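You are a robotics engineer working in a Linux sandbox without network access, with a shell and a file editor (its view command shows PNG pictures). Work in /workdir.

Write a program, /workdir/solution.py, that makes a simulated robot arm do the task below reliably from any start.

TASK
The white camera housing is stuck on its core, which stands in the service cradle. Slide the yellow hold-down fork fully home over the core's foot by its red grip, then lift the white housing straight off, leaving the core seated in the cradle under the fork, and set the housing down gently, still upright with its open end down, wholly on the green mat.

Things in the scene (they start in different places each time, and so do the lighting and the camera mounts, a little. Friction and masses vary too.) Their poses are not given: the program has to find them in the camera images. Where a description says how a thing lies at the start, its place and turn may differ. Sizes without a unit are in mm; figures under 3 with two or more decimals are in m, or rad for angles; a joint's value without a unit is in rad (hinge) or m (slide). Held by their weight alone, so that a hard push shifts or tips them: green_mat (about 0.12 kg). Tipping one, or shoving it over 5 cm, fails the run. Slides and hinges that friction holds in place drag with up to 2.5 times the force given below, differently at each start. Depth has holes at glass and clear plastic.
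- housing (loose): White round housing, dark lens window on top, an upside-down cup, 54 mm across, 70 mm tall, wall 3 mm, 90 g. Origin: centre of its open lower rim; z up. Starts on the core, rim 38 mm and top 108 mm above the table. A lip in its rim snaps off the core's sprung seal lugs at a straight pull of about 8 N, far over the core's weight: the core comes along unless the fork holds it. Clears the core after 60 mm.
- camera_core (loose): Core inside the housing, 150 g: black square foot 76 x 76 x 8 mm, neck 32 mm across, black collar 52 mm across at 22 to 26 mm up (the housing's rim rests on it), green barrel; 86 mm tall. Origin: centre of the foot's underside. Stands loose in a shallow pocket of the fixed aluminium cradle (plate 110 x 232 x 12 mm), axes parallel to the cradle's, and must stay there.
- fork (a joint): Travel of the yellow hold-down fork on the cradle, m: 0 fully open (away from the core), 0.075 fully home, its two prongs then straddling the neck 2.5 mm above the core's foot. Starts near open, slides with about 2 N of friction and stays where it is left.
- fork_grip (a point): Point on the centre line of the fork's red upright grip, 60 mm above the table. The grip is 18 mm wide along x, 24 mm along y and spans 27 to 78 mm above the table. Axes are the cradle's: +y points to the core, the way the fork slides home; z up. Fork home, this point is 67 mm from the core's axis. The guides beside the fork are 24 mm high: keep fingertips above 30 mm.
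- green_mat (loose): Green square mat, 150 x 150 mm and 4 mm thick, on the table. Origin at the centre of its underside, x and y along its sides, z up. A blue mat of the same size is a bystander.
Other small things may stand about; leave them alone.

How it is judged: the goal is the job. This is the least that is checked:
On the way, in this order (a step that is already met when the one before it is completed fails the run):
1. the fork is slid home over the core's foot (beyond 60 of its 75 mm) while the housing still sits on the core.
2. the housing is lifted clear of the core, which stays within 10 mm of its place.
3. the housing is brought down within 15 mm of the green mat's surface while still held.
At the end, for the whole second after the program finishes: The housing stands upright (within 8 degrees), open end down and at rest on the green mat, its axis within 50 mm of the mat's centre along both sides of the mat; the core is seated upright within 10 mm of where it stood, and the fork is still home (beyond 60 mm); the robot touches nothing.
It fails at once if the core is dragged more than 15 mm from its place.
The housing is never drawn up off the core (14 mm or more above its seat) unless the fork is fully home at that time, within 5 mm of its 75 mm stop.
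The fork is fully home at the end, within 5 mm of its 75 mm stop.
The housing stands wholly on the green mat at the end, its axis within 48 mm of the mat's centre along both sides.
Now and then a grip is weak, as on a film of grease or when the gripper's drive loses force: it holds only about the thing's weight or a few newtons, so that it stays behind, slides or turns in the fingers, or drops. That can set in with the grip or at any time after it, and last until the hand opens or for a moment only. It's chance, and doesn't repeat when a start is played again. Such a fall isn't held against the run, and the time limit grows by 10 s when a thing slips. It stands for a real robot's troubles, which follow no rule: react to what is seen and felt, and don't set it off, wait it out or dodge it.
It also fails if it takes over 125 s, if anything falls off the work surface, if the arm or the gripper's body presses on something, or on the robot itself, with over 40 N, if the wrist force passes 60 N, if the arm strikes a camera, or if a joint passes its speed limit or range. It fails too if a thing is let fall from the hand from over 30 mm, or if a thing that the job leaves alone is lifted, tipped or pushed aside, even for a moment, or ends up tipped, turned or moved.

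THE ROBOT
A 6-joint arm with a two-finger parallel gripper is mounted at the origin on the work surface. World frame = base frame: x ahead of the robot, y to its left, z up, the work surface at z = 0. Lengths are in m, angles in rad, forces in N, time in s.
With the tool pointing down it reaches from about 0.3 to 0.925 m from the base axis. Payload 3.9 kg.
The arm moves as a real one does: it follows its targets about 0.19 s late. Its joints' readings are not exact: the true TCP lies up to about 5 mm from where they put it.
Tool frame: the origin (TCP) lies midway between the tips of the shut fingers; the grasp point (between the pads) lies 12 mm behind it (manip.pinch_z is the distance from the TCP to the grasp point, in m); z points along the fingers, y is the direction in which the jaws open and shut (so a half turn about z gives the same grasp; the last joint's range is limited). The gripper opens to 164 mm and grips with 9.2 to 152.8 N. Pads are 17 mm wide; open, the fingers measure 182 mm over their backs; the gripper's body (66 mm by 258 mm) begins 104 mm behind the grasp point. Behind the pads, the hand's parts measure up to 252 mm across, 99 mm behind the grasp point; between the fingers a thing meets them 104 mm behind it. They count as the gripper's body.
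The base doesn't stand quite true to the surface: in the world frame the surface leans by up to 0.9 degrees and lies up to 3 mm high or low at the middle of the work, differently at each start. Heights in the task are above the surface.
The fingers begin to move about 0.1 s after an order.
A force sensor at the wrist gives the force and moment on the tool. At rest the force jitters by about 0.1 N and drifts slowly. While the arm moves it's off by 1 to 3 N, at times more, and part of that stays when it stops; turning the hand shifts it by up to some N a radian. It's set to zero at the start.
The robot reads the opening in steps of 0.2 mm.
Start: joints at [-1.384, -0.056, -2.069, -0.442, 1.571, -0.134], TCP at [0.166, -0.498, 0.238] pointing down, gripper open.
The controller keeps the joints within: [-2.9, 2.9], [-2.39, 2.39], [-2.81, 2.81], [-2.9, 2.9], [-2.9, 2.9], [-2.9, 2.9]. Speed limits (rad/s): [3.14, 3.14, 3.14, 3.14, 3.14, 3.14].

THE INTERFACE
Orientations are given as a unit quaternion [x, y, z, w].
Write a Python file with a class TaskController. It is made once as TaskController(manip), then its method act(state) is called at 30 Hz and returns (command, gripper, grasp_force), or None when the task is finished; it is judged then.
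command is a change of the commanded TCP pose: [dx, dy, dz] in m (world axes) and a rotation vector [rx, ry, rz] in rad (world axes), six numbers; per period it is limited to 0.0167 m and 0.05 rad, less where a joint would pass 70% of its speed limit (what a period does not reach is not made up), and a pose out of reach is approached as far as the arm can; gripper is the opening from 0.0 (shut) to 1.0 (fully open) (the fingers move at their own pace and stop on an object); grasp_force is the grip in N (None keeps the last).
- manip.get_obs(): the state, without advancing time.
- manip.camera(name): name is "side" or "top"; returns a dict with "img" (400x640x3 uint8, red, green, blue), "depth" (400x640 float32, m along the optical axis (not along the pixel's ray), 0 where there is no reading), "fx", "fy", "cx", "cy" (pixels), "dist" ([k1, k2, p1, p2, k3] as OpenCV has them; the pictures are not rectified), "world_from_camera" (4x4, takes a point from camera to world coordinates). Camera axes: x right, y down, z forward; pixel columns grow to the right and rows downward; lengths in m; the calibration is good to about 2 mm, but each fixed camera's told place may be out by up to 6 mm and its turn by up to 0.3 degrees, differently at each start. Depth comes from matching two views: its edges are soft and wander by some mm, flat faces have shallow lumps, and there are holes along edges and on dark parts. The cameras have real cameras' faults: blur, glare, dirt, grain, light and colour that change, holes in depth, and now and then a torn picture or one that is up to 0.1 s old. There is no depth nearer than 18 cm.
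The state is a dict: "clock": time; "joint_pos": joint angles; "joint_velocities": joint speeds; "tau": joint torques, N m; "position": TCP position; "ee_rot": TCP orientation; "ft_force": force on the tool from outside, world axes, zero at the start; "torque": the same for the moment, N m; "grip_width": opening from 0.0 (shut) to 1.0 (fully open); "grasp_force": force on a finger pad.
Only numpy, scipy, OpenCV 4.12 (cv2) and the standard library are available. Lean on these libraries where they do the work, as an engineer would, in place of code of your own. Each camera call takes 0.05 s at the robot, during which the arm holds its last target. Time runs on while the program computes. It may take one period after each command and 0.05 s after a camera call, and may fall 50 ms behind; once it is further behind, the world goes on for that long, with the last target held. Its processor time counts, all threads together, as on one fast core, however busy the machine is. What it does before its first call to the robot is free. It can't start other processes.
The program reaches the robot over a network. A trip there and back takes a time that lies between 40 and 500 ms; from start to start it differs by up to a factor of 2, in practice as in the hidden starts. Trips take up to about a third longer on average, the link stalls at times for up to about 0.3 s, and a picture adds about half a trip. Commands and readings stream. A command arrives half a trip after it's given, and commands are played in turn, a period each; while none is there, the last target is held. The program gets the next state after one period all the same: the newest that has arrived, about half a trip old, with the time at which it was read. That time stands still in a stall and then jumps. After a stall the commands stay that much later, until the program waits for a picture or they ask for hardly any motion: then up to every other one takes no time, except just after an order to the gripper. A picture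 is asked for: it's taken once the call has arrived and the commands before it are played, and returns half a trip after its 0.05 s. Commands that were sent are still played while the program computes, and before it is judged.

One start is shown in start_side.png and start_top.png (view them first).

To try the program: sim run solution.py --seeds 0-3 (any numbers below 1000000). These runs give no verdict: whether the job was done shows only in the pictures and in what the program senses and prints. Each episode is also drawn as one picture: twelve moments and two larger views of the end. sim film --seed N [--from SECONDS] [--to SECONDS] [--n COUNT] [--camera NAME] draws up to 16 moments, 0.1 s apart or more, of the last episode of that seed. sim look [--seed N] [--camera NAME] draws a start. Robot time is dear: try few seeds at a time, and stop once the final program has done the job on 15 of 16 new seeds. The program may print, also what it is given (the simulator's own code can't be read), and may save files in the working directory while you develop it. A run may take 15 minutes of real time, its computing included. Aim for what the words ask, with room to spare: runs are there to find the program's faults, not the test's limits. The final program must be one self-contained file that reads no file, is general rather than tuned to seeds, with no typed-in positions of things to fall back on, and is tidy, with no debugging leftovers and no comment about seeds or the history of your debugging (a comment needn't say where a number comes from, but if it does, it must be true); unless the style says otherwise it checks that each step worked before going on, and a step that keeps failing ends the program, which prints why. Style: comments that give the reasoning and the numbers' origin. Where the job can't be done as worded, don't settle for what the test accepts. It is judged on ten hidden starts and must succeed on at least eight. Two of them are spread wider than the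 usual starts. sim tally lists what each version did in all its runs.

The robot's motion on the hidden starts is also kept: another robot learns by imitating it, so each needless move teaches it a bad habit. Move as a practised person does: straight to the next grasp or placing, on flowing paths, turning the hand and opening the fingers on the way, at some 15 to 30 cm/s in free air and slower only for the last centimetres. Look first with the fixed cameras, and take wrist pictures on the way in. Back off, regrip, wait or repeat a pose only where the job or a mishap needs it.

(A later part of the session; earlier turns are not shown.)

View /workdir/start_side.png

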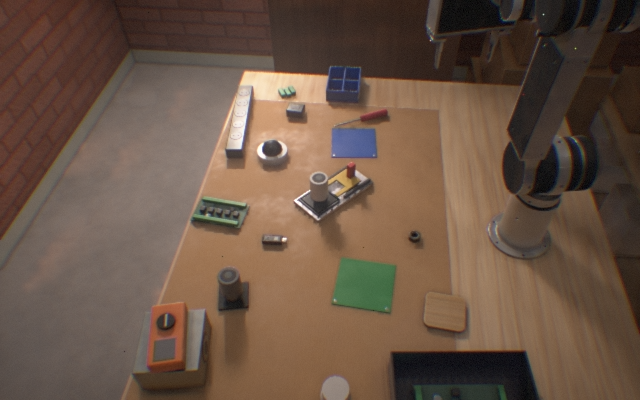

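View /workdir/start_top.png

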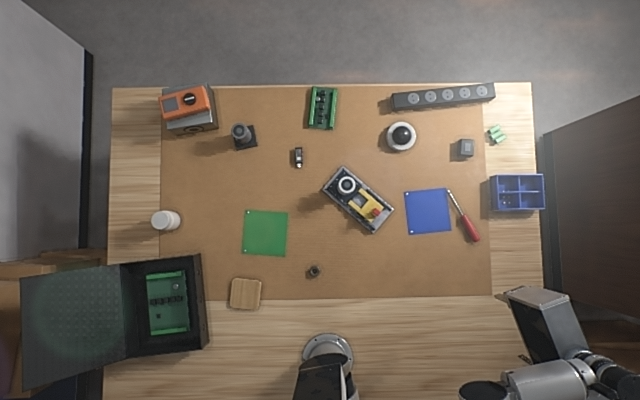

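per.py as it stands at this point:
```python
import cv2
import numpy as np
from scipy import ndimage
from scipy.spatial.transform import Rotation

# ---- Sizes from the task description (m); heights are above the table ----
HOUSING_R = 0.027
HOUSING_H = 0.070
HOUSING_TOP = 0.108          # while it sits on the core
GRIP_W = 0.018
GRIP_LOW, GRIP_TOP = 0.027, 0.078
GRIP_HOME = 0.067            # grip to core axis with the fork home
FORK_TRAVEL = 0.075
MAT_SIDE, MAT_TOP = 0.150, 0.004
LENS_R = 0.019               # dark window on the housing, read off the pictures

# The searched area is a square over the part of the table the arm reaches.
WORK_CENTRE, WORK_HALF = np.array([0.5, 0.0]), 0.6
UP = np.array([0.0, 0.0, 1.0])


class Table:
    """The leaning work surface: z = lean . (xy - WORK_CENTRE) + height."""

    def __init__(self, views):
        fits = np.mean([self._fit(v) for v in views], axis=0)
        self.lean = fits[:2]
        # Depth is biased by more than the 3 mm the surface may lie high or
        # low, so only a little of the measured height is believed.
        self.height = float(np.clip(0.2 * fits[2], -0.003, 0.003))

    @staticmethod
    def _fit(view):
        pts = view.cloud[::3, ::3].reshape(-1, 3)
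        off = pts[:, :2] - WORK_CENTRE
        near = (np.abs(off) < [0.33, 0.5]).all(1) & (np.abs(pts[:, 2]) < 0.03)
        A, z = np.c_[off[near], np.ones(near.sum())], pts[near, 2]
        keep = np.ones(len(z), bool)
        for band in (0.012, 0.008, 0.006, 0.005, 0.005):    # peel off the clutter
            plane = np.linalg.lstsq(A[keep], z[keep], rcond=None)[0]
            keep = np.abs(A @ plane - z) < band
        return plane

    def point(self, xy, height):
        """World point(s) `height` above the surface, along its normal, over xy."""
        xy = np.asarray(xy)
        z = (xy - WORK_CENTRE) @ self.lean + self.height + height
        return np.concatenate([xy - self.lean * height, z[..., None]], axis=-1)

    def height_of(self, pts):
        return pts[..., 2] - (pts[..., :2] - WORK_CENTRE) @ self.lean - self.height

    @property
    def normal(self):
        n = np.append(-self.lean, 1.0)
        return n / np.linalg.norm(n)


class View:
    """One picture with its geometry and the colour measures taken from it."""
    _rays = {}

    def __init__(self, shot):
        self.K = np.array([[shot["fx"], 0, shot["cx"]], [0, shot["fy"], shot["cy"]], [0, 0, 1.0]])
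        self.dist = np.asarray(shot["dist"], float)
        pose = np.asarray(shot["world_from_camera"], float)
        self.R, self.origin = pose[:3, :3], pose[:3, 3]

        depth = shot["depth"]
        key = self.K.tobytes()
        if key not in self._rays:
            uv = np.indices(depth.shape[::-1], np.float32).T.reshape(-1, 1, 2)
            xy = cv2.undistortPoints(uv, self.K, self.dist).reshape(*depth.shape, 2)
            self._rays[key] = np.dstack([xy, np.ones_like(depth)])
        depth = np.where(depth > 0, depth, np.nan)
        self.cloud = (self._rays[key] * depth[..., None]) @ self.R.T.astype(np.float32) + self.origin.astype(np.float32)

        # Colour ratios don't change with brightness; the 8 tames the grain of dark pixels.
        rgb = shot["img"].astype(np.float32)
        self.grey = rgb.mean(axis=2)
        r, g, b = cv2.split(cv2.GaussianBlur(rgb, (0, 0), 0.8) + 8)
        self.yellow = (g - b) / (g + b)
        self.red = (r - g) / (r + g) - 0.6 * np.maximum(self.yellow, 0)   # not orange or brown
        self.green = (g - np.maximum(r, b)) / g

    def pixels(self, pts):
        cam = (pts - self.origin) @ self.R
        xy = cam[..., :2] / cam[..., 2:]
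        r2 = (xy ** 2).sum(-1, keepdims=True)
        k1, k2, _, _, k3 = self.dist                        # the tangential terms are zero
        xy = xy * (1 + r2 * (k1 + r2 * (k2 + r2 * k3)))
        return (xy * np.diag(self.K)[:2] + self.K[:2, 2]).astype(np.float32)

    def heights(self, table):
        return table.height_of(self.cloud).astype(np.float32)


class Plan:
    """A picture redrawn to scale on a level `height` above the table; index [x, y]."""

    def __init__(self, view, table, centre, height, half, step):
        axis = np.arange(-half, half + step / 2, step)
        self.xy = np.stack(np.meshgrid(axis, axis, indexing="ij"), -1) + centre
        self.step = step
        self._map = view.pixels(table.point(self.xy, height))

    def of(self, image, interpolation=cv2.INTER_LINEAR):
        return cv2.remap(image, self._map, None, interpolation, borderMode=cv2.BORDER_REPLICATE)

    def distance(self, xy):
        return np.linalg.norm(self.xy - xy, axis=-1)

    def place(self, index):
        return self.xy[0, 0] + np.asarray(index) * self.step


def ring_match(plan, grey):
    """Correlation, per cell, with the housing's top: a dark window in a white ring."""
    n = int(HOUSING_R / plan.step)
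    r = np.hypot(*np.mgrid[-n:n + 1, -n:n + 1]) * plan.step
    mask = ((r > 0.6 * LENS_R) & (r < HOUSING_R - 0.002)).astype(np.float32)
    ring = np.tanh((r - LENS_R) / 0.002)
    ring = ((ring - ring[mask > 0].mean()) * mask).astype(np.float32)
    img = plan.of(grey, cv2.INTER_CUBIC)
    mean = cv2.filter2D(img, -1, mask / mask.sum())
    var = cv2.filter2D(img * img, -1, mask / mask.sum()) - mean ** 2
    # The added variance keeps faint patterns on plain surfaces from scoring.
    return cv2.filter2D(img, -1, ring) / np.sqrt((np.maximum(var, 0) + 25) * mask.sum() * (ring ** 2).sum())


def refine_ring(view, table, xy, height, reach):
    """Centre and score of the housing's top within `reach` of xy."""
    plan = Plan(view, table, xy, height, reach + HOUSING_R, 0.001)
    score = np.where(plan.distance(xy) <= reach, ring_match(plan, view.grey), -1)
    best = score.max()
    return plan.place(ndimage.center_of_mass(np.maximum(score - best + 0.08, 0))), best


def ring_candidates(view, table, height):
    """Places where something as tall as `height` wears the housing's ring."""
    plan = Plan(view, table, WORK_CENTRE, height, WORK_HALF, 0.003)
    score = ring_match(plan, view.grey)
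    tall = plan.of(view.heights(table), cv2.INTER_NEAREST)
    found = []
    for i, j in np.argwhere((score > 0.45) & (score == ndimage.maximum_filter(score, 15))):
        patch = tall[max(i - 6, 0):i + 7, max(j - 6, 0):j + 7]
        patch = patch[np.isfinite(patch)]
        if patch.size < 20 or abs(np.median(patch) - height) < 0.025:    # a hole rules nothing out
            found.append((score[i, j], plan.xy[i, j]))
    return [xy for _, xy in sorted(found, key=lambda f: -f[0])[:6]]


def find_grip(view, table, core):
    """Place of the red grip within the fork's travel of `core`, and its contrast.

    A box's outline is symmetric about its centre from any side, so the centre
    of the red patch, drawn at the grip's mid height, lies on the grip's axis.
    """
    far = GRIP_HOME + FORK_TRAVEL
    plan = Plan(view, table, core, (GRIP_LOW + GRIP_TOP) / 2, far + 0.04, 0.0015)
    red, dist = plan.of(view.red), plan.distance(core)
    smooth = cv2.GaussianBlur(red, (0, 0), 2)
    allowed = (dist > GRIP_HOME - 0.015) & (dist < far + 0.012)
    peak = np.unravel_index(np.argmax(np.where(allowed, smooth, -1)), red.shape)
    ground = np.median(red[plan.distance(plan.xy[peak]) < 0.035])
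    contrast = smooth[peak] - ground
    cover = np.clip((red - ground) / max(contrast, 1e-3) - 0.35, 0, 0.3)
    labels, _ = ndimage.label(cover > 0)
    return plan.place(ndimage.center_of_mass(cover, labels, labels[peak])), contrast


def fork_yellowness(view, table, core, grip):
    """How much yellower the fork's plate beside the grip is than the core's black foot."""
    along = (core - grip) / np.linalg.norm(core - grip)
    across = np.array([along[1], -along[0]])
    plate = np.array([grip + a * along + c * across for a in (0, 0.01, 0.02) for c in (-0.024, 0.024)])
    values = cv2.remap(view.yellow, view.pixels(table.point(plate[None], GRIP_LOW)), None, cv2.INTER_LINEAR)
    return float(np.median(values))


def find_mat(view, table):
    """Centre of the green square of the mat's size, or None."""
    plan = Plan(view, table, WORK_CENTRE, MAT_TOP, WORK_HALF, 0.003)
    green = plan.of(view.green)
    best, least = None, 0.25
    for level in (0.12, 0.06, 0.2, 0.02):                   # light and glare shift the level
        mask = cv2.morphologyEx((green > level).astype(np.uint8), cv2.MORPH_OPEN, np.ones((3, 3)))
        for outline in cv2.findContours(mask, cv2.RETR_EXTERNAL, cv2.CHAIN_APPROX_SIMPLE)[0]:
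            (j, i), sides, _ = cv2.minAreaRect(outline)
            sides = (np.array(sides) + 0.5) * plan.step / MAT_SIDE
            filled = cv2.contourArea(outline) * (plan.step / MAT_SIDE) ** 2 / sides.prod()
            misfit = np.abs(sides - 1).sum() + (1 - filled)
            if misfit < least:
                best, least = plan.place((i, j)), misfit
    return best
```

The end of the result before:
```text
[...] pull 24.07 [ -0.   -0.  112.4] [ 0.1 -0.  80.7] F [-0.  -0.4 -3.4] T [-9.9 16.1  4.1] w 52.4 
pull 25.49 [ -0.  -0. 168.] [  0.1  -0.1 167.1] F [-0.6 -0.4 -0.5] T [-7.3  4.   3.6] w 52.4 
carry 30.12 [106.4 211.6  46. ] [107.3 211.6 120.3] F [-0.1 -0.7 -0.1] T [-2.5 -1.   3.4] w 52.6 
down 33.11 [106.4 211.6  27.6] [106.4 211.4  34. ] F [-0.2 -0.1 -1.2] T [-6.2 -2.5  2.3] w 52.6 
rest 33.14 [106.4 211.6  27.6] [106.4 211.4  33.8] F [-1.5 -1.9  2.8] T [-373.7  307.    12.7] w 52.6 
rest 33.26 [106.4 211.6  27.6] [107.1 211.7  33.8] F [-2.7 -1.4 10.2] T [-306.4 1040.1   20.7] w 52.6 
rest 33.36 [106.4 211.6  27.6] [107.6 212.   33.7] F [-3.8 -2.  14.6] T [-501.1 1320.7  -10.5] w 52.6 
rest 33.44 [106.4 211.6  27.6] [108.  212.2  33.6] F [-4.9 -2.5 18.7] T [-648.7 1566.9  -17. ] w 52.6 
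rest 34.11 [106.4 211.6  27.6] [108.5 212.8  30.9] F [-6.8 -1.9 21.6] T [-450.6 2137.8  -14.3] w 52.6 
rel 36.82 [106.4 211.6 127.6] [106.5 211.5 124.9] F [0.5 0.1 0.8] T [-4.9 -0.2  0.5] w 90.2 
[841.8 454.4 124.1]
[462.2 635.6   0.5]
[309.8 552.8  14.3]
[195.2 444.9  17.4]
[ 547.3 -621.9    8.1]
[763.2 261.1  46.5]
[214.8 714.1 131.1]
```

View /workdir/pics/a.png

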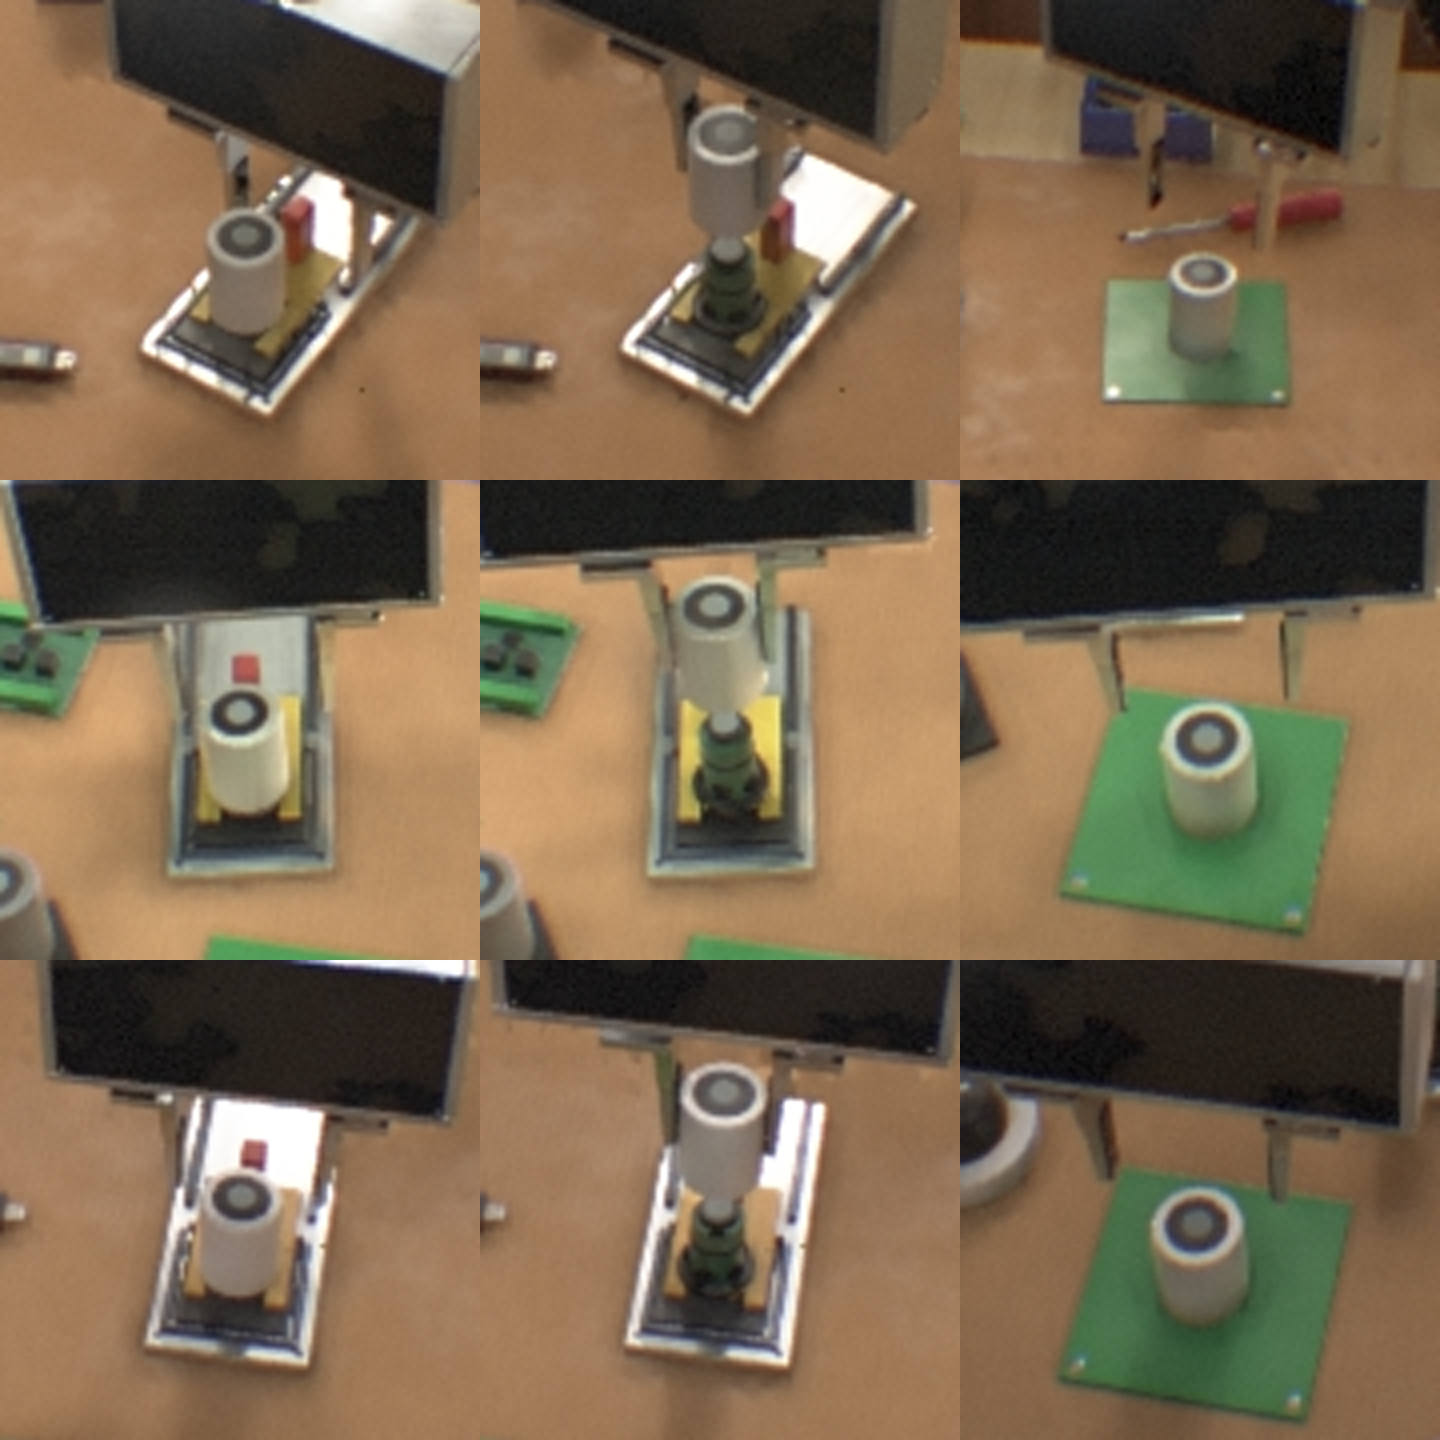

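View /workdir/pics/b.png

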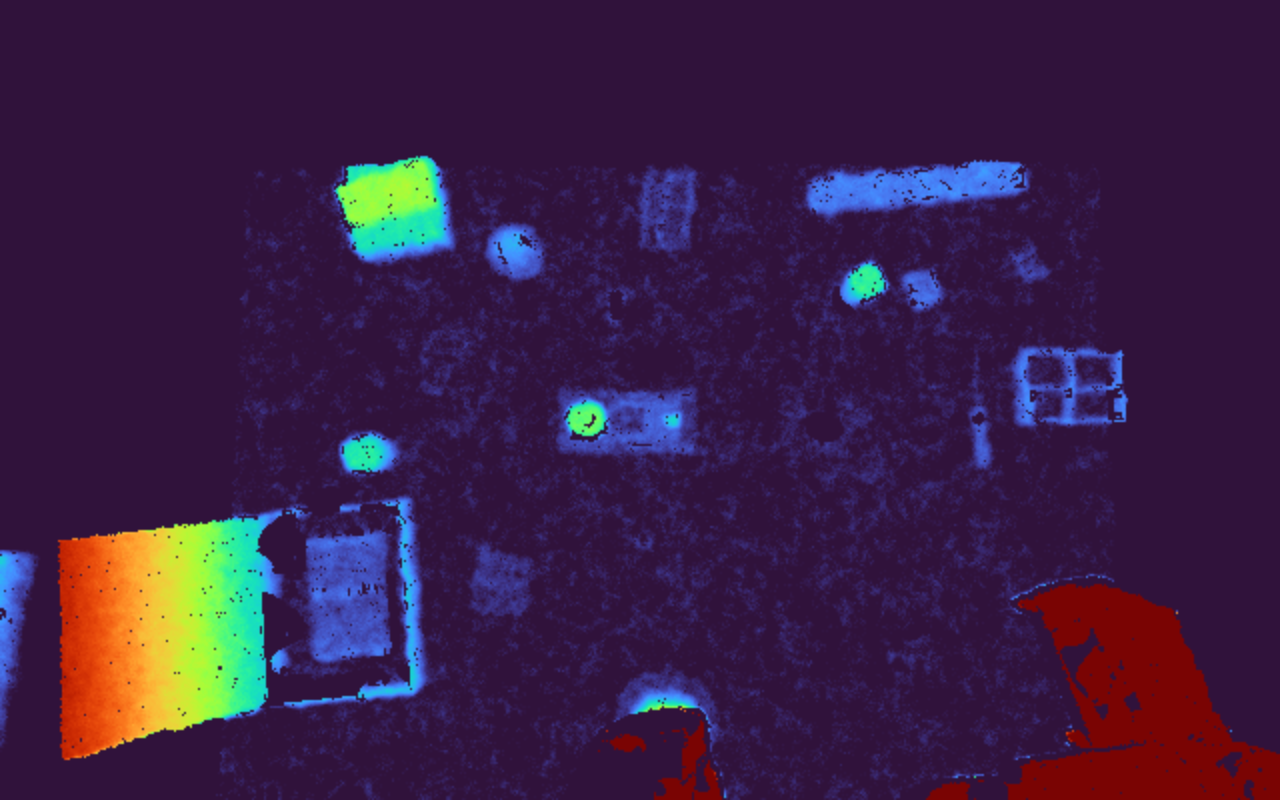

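```bash
cd /workdir; cat > ctl.py <<'E'


# --------------------------------------------------------------------------
# Paths
# --------------------------------------------------------------------------

def flowing_path(start, legs):
    """One point per period along `legs` = [(end, top speed, corner radius), ...].

    Corners are cut by parabolas; the speed keeps to each leg's limit and to
    ACCEL both along the path and across it.
    """
    corners = [start] + [np.asarray(leg[0], float) for leg in legs]
    pts, caps = [start], [0.0]
    for i, (_, speed, radius) in enumerate(legs, 1):
        corner = entry = leave = corners[i]
        if radius and i < len(legs):
            back, ahead = corners[i - 1] - corner, corners[i + 1] - corner
            entry = corner + back * min(radius / max(norm(back), 1e-9), 0.5)
            leave = corner + ahead * min(radius / max(norm(ahead), 1e-9), 0.5)
        line = np.linspace(pts[-1], entry, int(norm(entry - pts[-1]) / 0.0005) + 3)[1:]
        u = np.linspace(0, 1, 60)[1:, None]
        bend = (1 - u) ** 2 * entry + 2 * u * (1 - u) * corner + u ** 2 * leave
        pts += [*line, *bend]
        caps += [speed] * (len(line) + len(bend))
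    pts, caps = np.array(pts), np.array(caps)
    keep = np.r_[True, norm(np.diff(pts, axis=0), axis=1) > 1e-7]
    pts, v = pts[keep], caps[keep]
    if len(pts) < 3:
        return corners[-1][None]
    ds = norm(np.diff(pts, axis=0), axis=1)
    heading = np.diff(pts, axis=0) / ds[:, None]
    curvature = norm(np.diff(heading, axis=0), axis=1) / ((ds[1:] + ds[:-1]) / 2)
    v[1:-1] = np.minimum(v[1:-1], np.sqrt(ACCEL / np.maximum(curvature, 1e-6)))
    v[-1] = 0
    room = 2 * ACCEL * np.r_[0, np.cumsum(ds)]
    v2 = np.minimum.accumulate(v ** 2 - room) + room                      # speeding up
    v2 = np.minimum.accumulate((v2 + room)[::-1])[::-1] - room            # slowing down
    v = np.sqrt(np.maximum(v2, 0))
    t = np.r_[0, np.cumsum(2 * ds / (v[1:] + v[:-1]))]
    ticks = np.arange(DT, t[-1] + DT, DT)
    return np.stack([np.interp(ticks, t, axis) for axis in pts.T], axis=1)


def hand_turn(jaw_axis, pointing):
    return Rotation.from_matrix(np.c_[np.cross(jaw_axis, pointing), jaw_axis, pointing])


def azimuth(p):
    return np.arctan2(p[1], p[0])


def unit(v):
    return v / norm(v)


# --------------------------------------------------------------------------
# The job
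# --------------------------------------------------------------------------

class Failed(Exception):
    """A step that could not be made to work."""


class TaskController:
    """The job is a generator that sets the targets and yields once per period."""

    def __init__(self, manip):
        self.manip = manip
        self.job = None
        self.history = deque(maxlen=30)
        self.opening, self.grip_force = JAW_RANGE, LIGHT_GRIP
        self.shift = np.zeros(3)     # from the cameras' world to the arm's readings

    def act(self, state):
        if not self.history or state["clock"] > self.history[-1]["clock"]:
            self.history.append(state)           # the link repeats a state when it stalls
        if self.job is None:
            self.target = np.array(state["position"], float)
            self.turn = Rotation.from_quat(state["ee_rot"])
            self.job = self.run()
        target, turn = self.target, self.turn
        try:
            next(self.job)
        except StopIteration:
            return None
        except Failed as why:
            print("Stopped:", why)
            return None
        command = np.r_[self.target - target, (self.turn * turn.inv()).as_rotvec()]
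        return command, self.opening / JAW_RANGE, self.grip_force

    # ---- Sensing ----

    def recent(self, key, count=3):
        return np.array([s[key] for s in list(self.history)[-count:]])

    @property
    def position(self):
        return self.history[-1]["position"]

    @property
    def width(self):
        return self.history[-1]["grip_width"] * JAW_RANGE

    @property
    def force(self):
        """Force on the tool; the median of three rejects the spikes of a moving arm."""
        return np.median(self.recent("ft_force"), axis=0)

    def arrived(self, within=0.004):
        """The readings, some 0.7 s behind the orders, show the arm at rest at its target."""
        return norm(self.position - self.target) < within and norm(np.ptp(self.recent("position", 4), axis=0)) < 0.0003

    def picture(self, name):
        return View(self.manip.camera(name))

    def at(self, xy, height):
        return self.table.point(xy, height) + self.shift

    # ---- Moving ----

    def wait(self, seconds, until=lambda: False):
        for _ in range(round(seconds / DT)):
            if until():
                return True
            yield
        return until()

    def move(self, legs, turn=None, until=lambda: False, turned_by=0.8):
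        """Follow `legs`, finishing the turn on the way. True if `until` cut it short."""
        path, first = flowing_path(self.target, legs), self.turn
        spin = np.zeros(3) if turn is None else (turn * first.inv()).as_rotvec()
        # A smoothstep peaks at 1.5 times its mean rate; a long turn slows the whole move.
        needed = int(1.5 * norm(spin) / (TURN_RATE * DT) / turned_by)
        if needed > len(path):
            where = np.linspace(0, len(path) - 1, needed)
            path = np.stack([np.interp(where, np.arange(len(path)), axis) for axis in path.T], axis=1)
        step = np.zeros(3)
        for i, point in enumerate(path, 1):
            if until():
                brake = int(norm(step) / (3 * ACCEL * DT * DT))
                for k in range(brake, 0, -1):
                    self.target = self.target + step * k / (brake + 1)
                    yield
                return True
            u = min(i / (turned_by * len(path)), 1.0)
            self.turn = Rotation.from_rotvec(spin * u * u * (3 - 2 * u)) * first
            step, self.target = point - self.target, point
            yield
        return False

    def over_to(self, point, radius):
        """Legs through free air to `point`, bowed outward if the base is in the way."""
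        middle = (self.target + point) / 2
        legs = []
        if norm(middle[:2]) < INNER_REACH:
            middle[:2] = unit(middle[:2]) * (INNER_REACH + 0.05)
            legs.append((middle, FREE_SPEED, 0.2))
        return legs + [(point, FREE_SPEED, radius)]

    def wrist_angle(self, point, turn):
        """Last joint with the hand down at `point`: it makes up for the base's swing."""
        state = self.history[-1]
        jaws = [r.as_matrix()[:, 1] for r in (Rotation.from_quat(state["ee_rot"]), turn)]
        yaw = (azimuth(jaws[1]) - azimuth(jaws[0]) + np.pi) % (2 * np.pi) - np.pi
        return state["joint_pos"][5] + azimuth(point) - azimuth(state["position"]) - yaw

    def hand_down(self, point, jaw_axis):
        """Hand square to the table with the jaws along the axis, by the shorter allowed turn."""
        turns = [hand_turn(s * jaw_axis, -self.table.normal) for s in (1, -1)]
        return min(turns, key=lambda r: (abs(self.wrist_angle(point, r)) > WRIST_LIMIT,
                                         (r * self.turn.inv()).magnitude()))

    def least_turn(self, point):
        """The hand as it is, turned only as far as the last joint needs at `point`."""
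        angle = self.wrist_angle(point, self.turn)
        excess = angle - np.clip(angle, -WRIST_LIMIT, WRIST_LIMIT)
        return Rotation.from_rotvec(self.table.normal * excess) * self.turn

    def reach_down(self, point, turn):
        """Swing over the clutter and come down on `point` from above."""
        above = point + self.table.normal * (CLEAR_HEIGHT - self.table.height_of(point))
        legs = self.over_to(above, 0.06) + [(point + 0.02 * self.table.normal, NEAR_SPEED, 0), (point, 0.08, 0)]
        if (yield from self.move(legs, turn, lambda: norm(self.force) > BUMP, turned_by=0.7)):
            yield from self.move([(self.position + 0.03 * UP, NEAR_SPEED, 0)])
            raise Failed("the hand ran into something on its way down")

    def pinch(self):
        """Shut the jaws lightly and wait until they are felt to have stopped."""
        yield from self.wait(0.1)                # the arm lags 0.19 s, the fingers only 0.1 s
        was, self.opening, self.grip_force = self.opening, 0.0, LIGHT_GRIP

        def stopped():
            widths = self.recent("grip_width") * JAW_RANGE
            return widths.max() < was - 0.004 and np.ptp(widths) < 0.0005 and self.arrived(0.006)

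        yield from self.wait(3.0, stopped)

    def release(self, opening):
        self.opening = opening
        yield from self.wait(0.25)               # long enough for the pads to come free

    def off_centre(self, size):
        """From the target to the middle of a pinched fixed thing, along the jaws.

        The jaws shut symmetrically, so off centre one pad lands first and they
        stay open by twice the offset; the side force tells which pad it is.
        """
        jaw = self.turn.as_matrix()[:, 1]
        gap = max(self.width - size, 0.0) / 2
        return jaw * ((self.position - self.target) @ jaw + np.sign(self.force @ jaw) * gap)

    # ---- Looking ----

    def survey(self):
        """Find the table, the cradle and the mat."""
        earlier = None
        for _ in range(TRIES):
            top, side = self.picture("top"), self.picture("side")
            self.table = Table([top, side])
            for main, other in ((top, side), (side, top)):
                found = find_cradle(main, self.table)
                if found:
                    break
            mat = find_mat(top, self.table)
            mat = find_mat(side, self.table) if mat is None else mat
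            if found and mat is not None:
                core, grip = found
                second, score = refine_ring(other, self.table, core, HOUSING_TOP, 0.025)
                # Trust what both cameras see, or what one of them sees twice.
                if score > RING_SEEN or (earlier is not None and norm(earlier - core) < 0.003):
                    if score > RING_SEEN:        # their mounting errors are independent
                        self.shift[:2] = (second - core) / 2
                    self.core, self.grip, self.mat, self.first_top = core, grip, mat, top
                    self.along = unit(self.table.point(core, 0) - self.table.point(grip, 0))
                    self.across = np.cross(self.along, self.table.normal)
                    return
                earlier = core
            yield
        raise Failed("the cradle and the green mat were not both found")

    def step_aside(self, *places):
        """Swing the arm out from between the top camera and `places`."""
        angles = [azimuth(p) for p in places]
        angle = min((min(angles) - ASIDE, max(angles) + ASIDE), key=lambda a: abs(a - azimuth(self.target)))
        aside = np.array([0.45 * np.cos(angle), 0.45 * np.sin(angle), 0.3])
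        up = np.r_[self.target[:2], max(self.target[2], CLEAR_HEIGHT + 0.02)]
        yield from self.move([(up, NEAR_SPEED, 0.05)] + self.over_to(aside, 0), self.least_turn(aside))
        yield from self.wait(0.2)

    def look_for_grip(self):
        yield from self.step_aside(self.core, self.grip)
        grip, contrast = find_grip(self.picture("top"), self.table, self.core)
        if contrast < GRIP_SEEN:
            raise Failed("the red grip can't be seen")
        self.grip = grip

    # ---- The fork ----

    def close_fork(self):
        """Slide the fork home until its stop is felt."""
        home = self.core - self.along[:2] * GRIP_HOME
        beside = False                           # the open fingers are already astride the slide
        for _ in range(TRIES):
            point = self.at(self.grip, GRIP_PINCH)
            self.opening = GRIP_OPENING
            if beside:
                yield from self.move([(point, NEAR_SPEED, 0)])
            else:
                yield from self.reach_down(point, self.hand_down(point, self.across))
            yield from self.pinch()
            outcome = "missed"
            if self.width > GRIP_W - 0.004:
                outcome = yield from self.slide_fork(home, 0.015 if beside else 0.008)
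            if outcome == "home":
                self.grip = home
                return
            print("Fork %s; trying again." % outcome)
            yield from self.release(GRIP_OPENING)
            beside = outcome == "slipped"
            if not beside:
                yield from self.look_for_grip()
        raise Failed("the fork could not be slid home")

    def slide_fork(self, home, tolerance):
        """Push the pinched grip to its stop: "home", "slipped" or "jammed"."""
        self.shift = self.shift + self.off_centre(GRIP_W)
        end = self.at(home, GRIP_PINCH)
        stop = []

        def felt():
            if not stop and -self.force @ self.along > STOP_FORCE:
                stop.append((self.position - end) @ self.along)
            return bool(stop) or self.width < GRIP_W - 0.004

        # The feedback comes too late to stop on, so the push ends just past the
        # stop; the light pinch slips at about 20 N and so caps the force.
        ahead = (end - self.target) @ self.along
        legs = [(end - self.along * s, speed, 0.005) for s, speed in
                ((ahead - 0.01, 0.06), (0.008, NEAR_SPEED), (-0.002, 0.025)) if s < ahead]
        if legs:
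            yield from self.move(legs, until=felt)
        yield from self.wait(2.0, lambda: felt() or self.arrived())
        if not felt():                           # the pads may have slid a little on the grip
            yield from self.move([(self.target + 0.010 * self.along, 0.01, 0)], until=felt)
            yield from self.wait(2.0, lambda: felt() or self.arrived())

        if stop:
            if stop[0] < -tolerance:
                return "jammed"
            self.shift = self.shift + self.off_centre(GRIP_W)
            return "home"
        # The jaws fell shut as the pads ran off the grip's front; if they haven't,
        # the grip is within a pad's length behind them.
        held = [s["position"] for s in self.history if s["grip_width"] * JAW_RANGE > GRIP_W - 0.001]
        last = held[-1] if held else self.position
        behind = PAD_RUN_OFF if self.width < GRIP_W - 0.004 else 0.75 * PAD_RUN_OFF
        self.grip = home + self.along[:2] * np.clip((last - end) @ self.along - behind, -FORK_TRAVEL, 0)
        return "slipped"

    # ---- The housing ----

    def dropped(self):
        return self.width < HOUSING_PINCHED - 0.008

    def take_housing(self, xy, base, beside):
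        """Grip the upright housing whose rim is `base` above the table."""
        point = self.at(xy, base + HOUSING_PINCH)
        if beside:                               # the open fingers pass either side of it
            yield from self.release(HOUSING_OPENING)
            yield from self.move([(point, NEAR_SPEED, 0)])
        else:
            self.opening = HOUSING_OPENING
            yield from self.reach_down(point, self.least_turn(point))
        for _ in range(TRIES):
            yield from self.pinch()
            if self.width < HOUSING_R:
                return False
            if self.width > HOUSING_PINCHED - 0.002:
                return True
            # On a chord the round wall pushes the pads' edges away from its axis.
            sideways = self.turn.as_matrix()[:, 0]
            nudge = -0.008 * np.sign(self.force @ sideways) * sideways
            yield from self.release(HOUSING_OPENING)
            yield from self.move([(self.target + nudge, 0.05, 0)])
        return False

    def carry_height(self, start):
        """Rim height over the mat that lets a straight carry pass over the clutter."""
        pts = self.first_top.cloud[::2, ::2].reshape(-1, 3)
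        height, xy = self.table.height_of(pts), pts[:, :2]
        way = self.mat - start
        share = np.clip((xy - start) @ way / max(way @ way, 1e-6), 0, 1)
        under = (norm(xy - start - share[:, None] * way, axis=1) < HOUSING_R + 0.035) & (height < CLEAR_HEIGHT)
        under &= norm(xy - self.core, axis=1) > GRIP_HOME + FORK_TRAVEL + 0.02     # the lift clears the cradle
        return max(np.max(height[under], initial=0) + 0.04, 0.08)

    def carry_to_mat(self, xy, base):
        """Lift the gripped housing straight up and set it on the mat. False if it was lost."""
        normal, unloaded = self.table.normal, self.force @ self.table.normal
        start = self.target + self.off_centre(HOUSING_PINCHED + 0.001)
        self.grip_force = FIRM_GRIP
        over = self.at(self.mat, self.carry_height(xy) + HOUSING_PINCH)
        down = self.at(self.mat, MAT_TOP + HOUSING_PINCH)
        lift = [(start + 0.012 * normal, 0.03, 0),                       # over the seal lugs
                (start + (LIFT_RIM - base) * normal, NEAR_SPEED, 0.03)]  # bends only when clear
        # The last 4 cm are slow in case the housing has slid down in the fingers.
        lower = [(down + 0.04 * normal, NEAR_SPEED, 0), (down + 0.006 * normal, 0.07, 0),
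                 (down - 0.001 * normal, 0.015, 0)]

        def bearing(newtons):
            near = norm(self.position - down) < 0.06
            return near and self.force @ normal - unloaded > newtons

        def interrupted():
            if norm(self.position - start) > 0.07:
                self.grip_force = LIGHT_GRIP     # off the core: let the pads cap the landing force
            return self.dropped() or bearing(5.0)

        legs = lift + self.over_to(over, 0.06) + lower
        yield from self.move(legs, self.least_turn(down), interrupted, turned_between=(0.3, 0.7))
        return (yield from self.land(bearing))

    def land(self, bearing):
        """Feel the mat take the housing, creeping on down if it is lower than reckoned."""
        def done():
            return self.dropped() or (bearing(2.0) and norm(self.position - self.target) < 0.008) or bearing(5.0)

        yield from self.wait(2.0, lambda: done() or self.arrived())
        if not done():
            yield from self.move([(self.target - 0.012 * self.table.normal, 0.005, 0)], until=done)
            yield from self.wait(2.0, lambda: done() or self.arrived())
        return not self.dropped()

    def stands_on_mat(self):
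        for name in ("side", "top"):
            _, score = refine_ring(self.picture(name), self.table, self.mat, MAT_TOP + HOUSING_H, 0.035)
            if score > RING_SEEN:
                return True
        return False

    def run(self):
        yield from self.survey()
        yield from self.close_fork()
        xy, base, beside = self.core, HOUSING_TOP - HOUSING_H, True
        if (yield from self.take_housing(xy, base, beside)) and (yield from self.carry_to_mat(xy, base)):
            yield from self.release(HOUSING_OPENING)
            yield from self.move([(self.target + 0.08 * UP, NEAR_SPEED, 0)])
            print(self.stands_on_mat())
        else:
            print('LOST')
E
cat > head.py <<'E'

# ---- The robot, from its description ----
DT = 1 / 30
JAW_RANGE = 0.164
WRIST_LIMIT = 2.5            # the last joint stops at 2.9
INNER_REACH = 0.34           # pointing down, the arm can't come nearer than 0.3

# ---- Motion ----
FREE_SPEED, NEAR_SPEED = 0.28, 0.16
ACCEL = 0.7
TURN_RATE = 1.2              # rad/s; a command may ask for 1.5
CLEAR_HEIGHT = 0.16          # the tallest clutter is about 130 mm
ASIDE = 0.7                  # rad of base swing that uncovers a place for the top camera
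TRIES = 4

# ---- Grasps; the heights are the fingertips' ----
GRIP_PINCH = 0.048           # puts the pads at the grip's 60 mm point, 24 mm over the guides
GRIP_OPENING = 0.064         # 23 mm to spare each side, for camera and arm errors together
PAD_RUN_OFF = 0.0205         # half the grip's 24 mm plus half a pad's 17 mm
HOUSING_PINCH = 0.030        # above the rim: pads just over the centre of mass, 40 mm of wall to slip
HOUSING_OPENING = 0.090
HOUSING_PINCHED = 0.0525     # the opening as read with the housing between the pads
LIFT_RIM = 0.140             # 42 mm over the core's top, so it clears even if it slid down
LIGHT_GRIP = 10.0            # measured to slip at about 20 N
FIRM_GRIP = 20.0             # holds about 40 N: well over the lugs' 8 N, under the wrist's 60 N
STOP_FORCE = 9.0             # the fork drags with up to 5 N, and a moving sensor errs by 3 N
BUMP = 15.0

# ---- Vision ----
RING_SEEN = 0.75             # the housing's top scores about 0.96, chance patterns up to 0.6
GRIP_SEEN = 0.13             # the grip stands out by 0.17 to 0.3, the table's blotches by 0.1
E
python3 - <<'E'
s=open('ctl.py').read()
s=s.replace("until=lambda: False, turned_by=0.8):","until=lambda: False, turned_between=(0.0, 0.8)):")
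s=s.replace('''finishing the turn on the way. True if `until` cut it short."""''','''turning over the given share of the way. True if `until` cut it short."""
        begin, end = turned_between''')
s=s.replace("/ turned_by)","/ (end - begin))").replace("u = min(i / (turned_by * len(path)), 1.0)","u = np.clip((i / len(path) - begin) / (end - begin), 0, 1)").replace("turned_by=0.7","turned_between=(0.0, 0.7)")
open('ctl.py','w').write(s)
p=open('per.py').read()
p=p.replace("import cv2\nimport numpy as np\n","from collections import deque\n\nimport cv2\nimport numpy as np\nfrom numpy.linalg import norm\n").replace("np.linalg.norm","norm")
a=p.index("def fork_yellowness");b=p.index("def find_mat")
p=p[:a]+'''def find_cradle(view, table):
    """(core, grip): of the ringed tops, the one with the red grip beside it. Or None."""
    best, most = None, 0.0
    for guess in ring_candidates(view, table, HOUSING_TOP):
        core, score = refine_ring(view, table, guess, HOUSING_TOP, 0.006)
        if score > RING_SEEN:
            grip, contrast = find_grip(view, table, core)
            if contrast > GRIP_SEEN and score * contrast > most:
                best, most = (core, grip), score * contrast
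    return best


'''+p[b:]
p=p.replace("UP = np.array([0.0, 0.0, 1.0])\n","UP = np.array([0.0, 0.0, 1.0])\n"+open('head.py').read())
open('solution.py','w').write(p+s)
E
cat > dbg_tail.py <<'E'

import pickle,time
_TC=TaskController
class TaskController(_TC):
    def __init__(s,m):
        super().__init__(m);s.log=[];s.pics=[]
    def picture(s,n):
        c=s.manip.camera(n);s.pics.append((n,c));return View(c)
    def act(s,st):
        r=super().act(st);g=s.job;names=[]
        while g is not None and getattr(g,'gi_frame',None):names.append(g.__name__);g=g.gi_yieldfrom
        s.log.append(dict(st,cmd=s.target.copy(),g=s.opening/JAW_RANGE,tag='/'.join(x[:7] for x in names[-2:])))
        r=s.hook(r,names)
        if r is None:
            n='/workdir/data/r_%d.pkl'%(time.time()*1000);L=s.log
            F=lambda k:np.array([l['ft_force'] for l in L if l['tag'].startswith(k)]+[np.zeros(3)])
            print(n,'shift',(s.shift*1e3).round(1),'q6 %.2f'%max(abs(l['joint_pos'][5]) for l in L),'pull %.1f'%-F('carry')[:,2].min(),'land %.1f'%max(l['ft_force'][2] for l in L if not l['tag'].startswith(('slide','close','pinch','take'))))
            pickle.dump((L,dict(X=s.across,Y=s.along,n=s.table.normal,c=s.at(s.core,0),mat=s.mat,core=s.core),s.pics),open(n,'wb'))
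        return r
    def hook(s,r,names):return r
E
cat solution.py dbg_tail.py > dbg.py; sim run dbg.py --seeds 3-8
```

```text
seed 3: ran (17.77 s, 0.09 s of it while the program computed)
  peaks (forces smoothed over 0.04 s; joint_speed as a share of its limit): {'wrist_N': 26.11, 'joint_speed': 0.23}
  printed:
    True
    /workdir/data/r_1799215734052.pkl shift [3.8 4.  0. ] q6 1.29 pull 6.6 land 8.6
seed 4: ran (16.28 s, 0.09 s of it while the program computed)
  peaks (forces smoothed over 0.04 s; joint_speed as a share of its limit): {'wrist_N': 26.11, 'joint_speed': 0.27}
  printed:
    True
    /workdir/data/r_1799215729685.pkl shift [ 5.2 -0.8 -0. ] q6 1.61 pull 5.4 land 12.1
seed 5: ran (17.09 s, 0.07 s of it while the program computed)
  peaks (forces smoothed over 0.04 s; joint_speed as a share of its limit): {'wrist_N': 18.43, 'joint_speed': 0.23}
  printed:
    True
    /workdir/data/r_1799215732659.pkl shift [2.9 1.2 0. ] q6 1.86 pull 5.8 land 6.1
seed 6: ran (12.06 s, 0.07 s of it while the program computed)
  peaks (forces smoothed over 0.04 s; joint_speed as a share of its limit): {'wrist_N': 26.08, 'joint_speed': 0.33}
  printed:
    LOST
    /workdir/data/r_1799215776418.pkl shift [ 3.5  0.3 -0. ] q6 1.93 pull 3.2 land 13.9
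seed 7: ran (17.08 s, 0.07 s of it while the program computed)
  peaks (forces smoothed over 0.04 s; joint_speed as a share of its limit): {'wrist_N': 25.64, 'joint_speed': 0.27}
  printed:
    True
    /workdir/data/r_1799215760323.pkl shift [4.2 1.9 0. ] q6 2.14 pull 6.6 land 8.5
seed 8: ran (18.07 s, 0.07 s of it while the program computed)
  peaks (forces smoothed over 0.04 s; joint_speed as a share of its limit): {'wrist_N': 25.49, 'joint_speed': 0.23}
  printed:
    True
    /workdir/data/r_1799215769530.pkl shift [ 5.3  2.  -0. ] q6 1.23 pull 5.7 land 5.5
seed 3 drawn, picture: /workdir/pics/film_17_3.png
seed 4 drawn, picture: /workdir/pics/film_17_4.png
seed 5 drawn, picture: /workdir/pics/film_17_5.png
seed 6 drawn, picture: /workdir/pics/film_17_6.png
seed 7 drawn, picture: /workdir/pics/film_17_7.png
seed 8 drawn, picture: /workdir/pics/film_17_8.png
6 run
```

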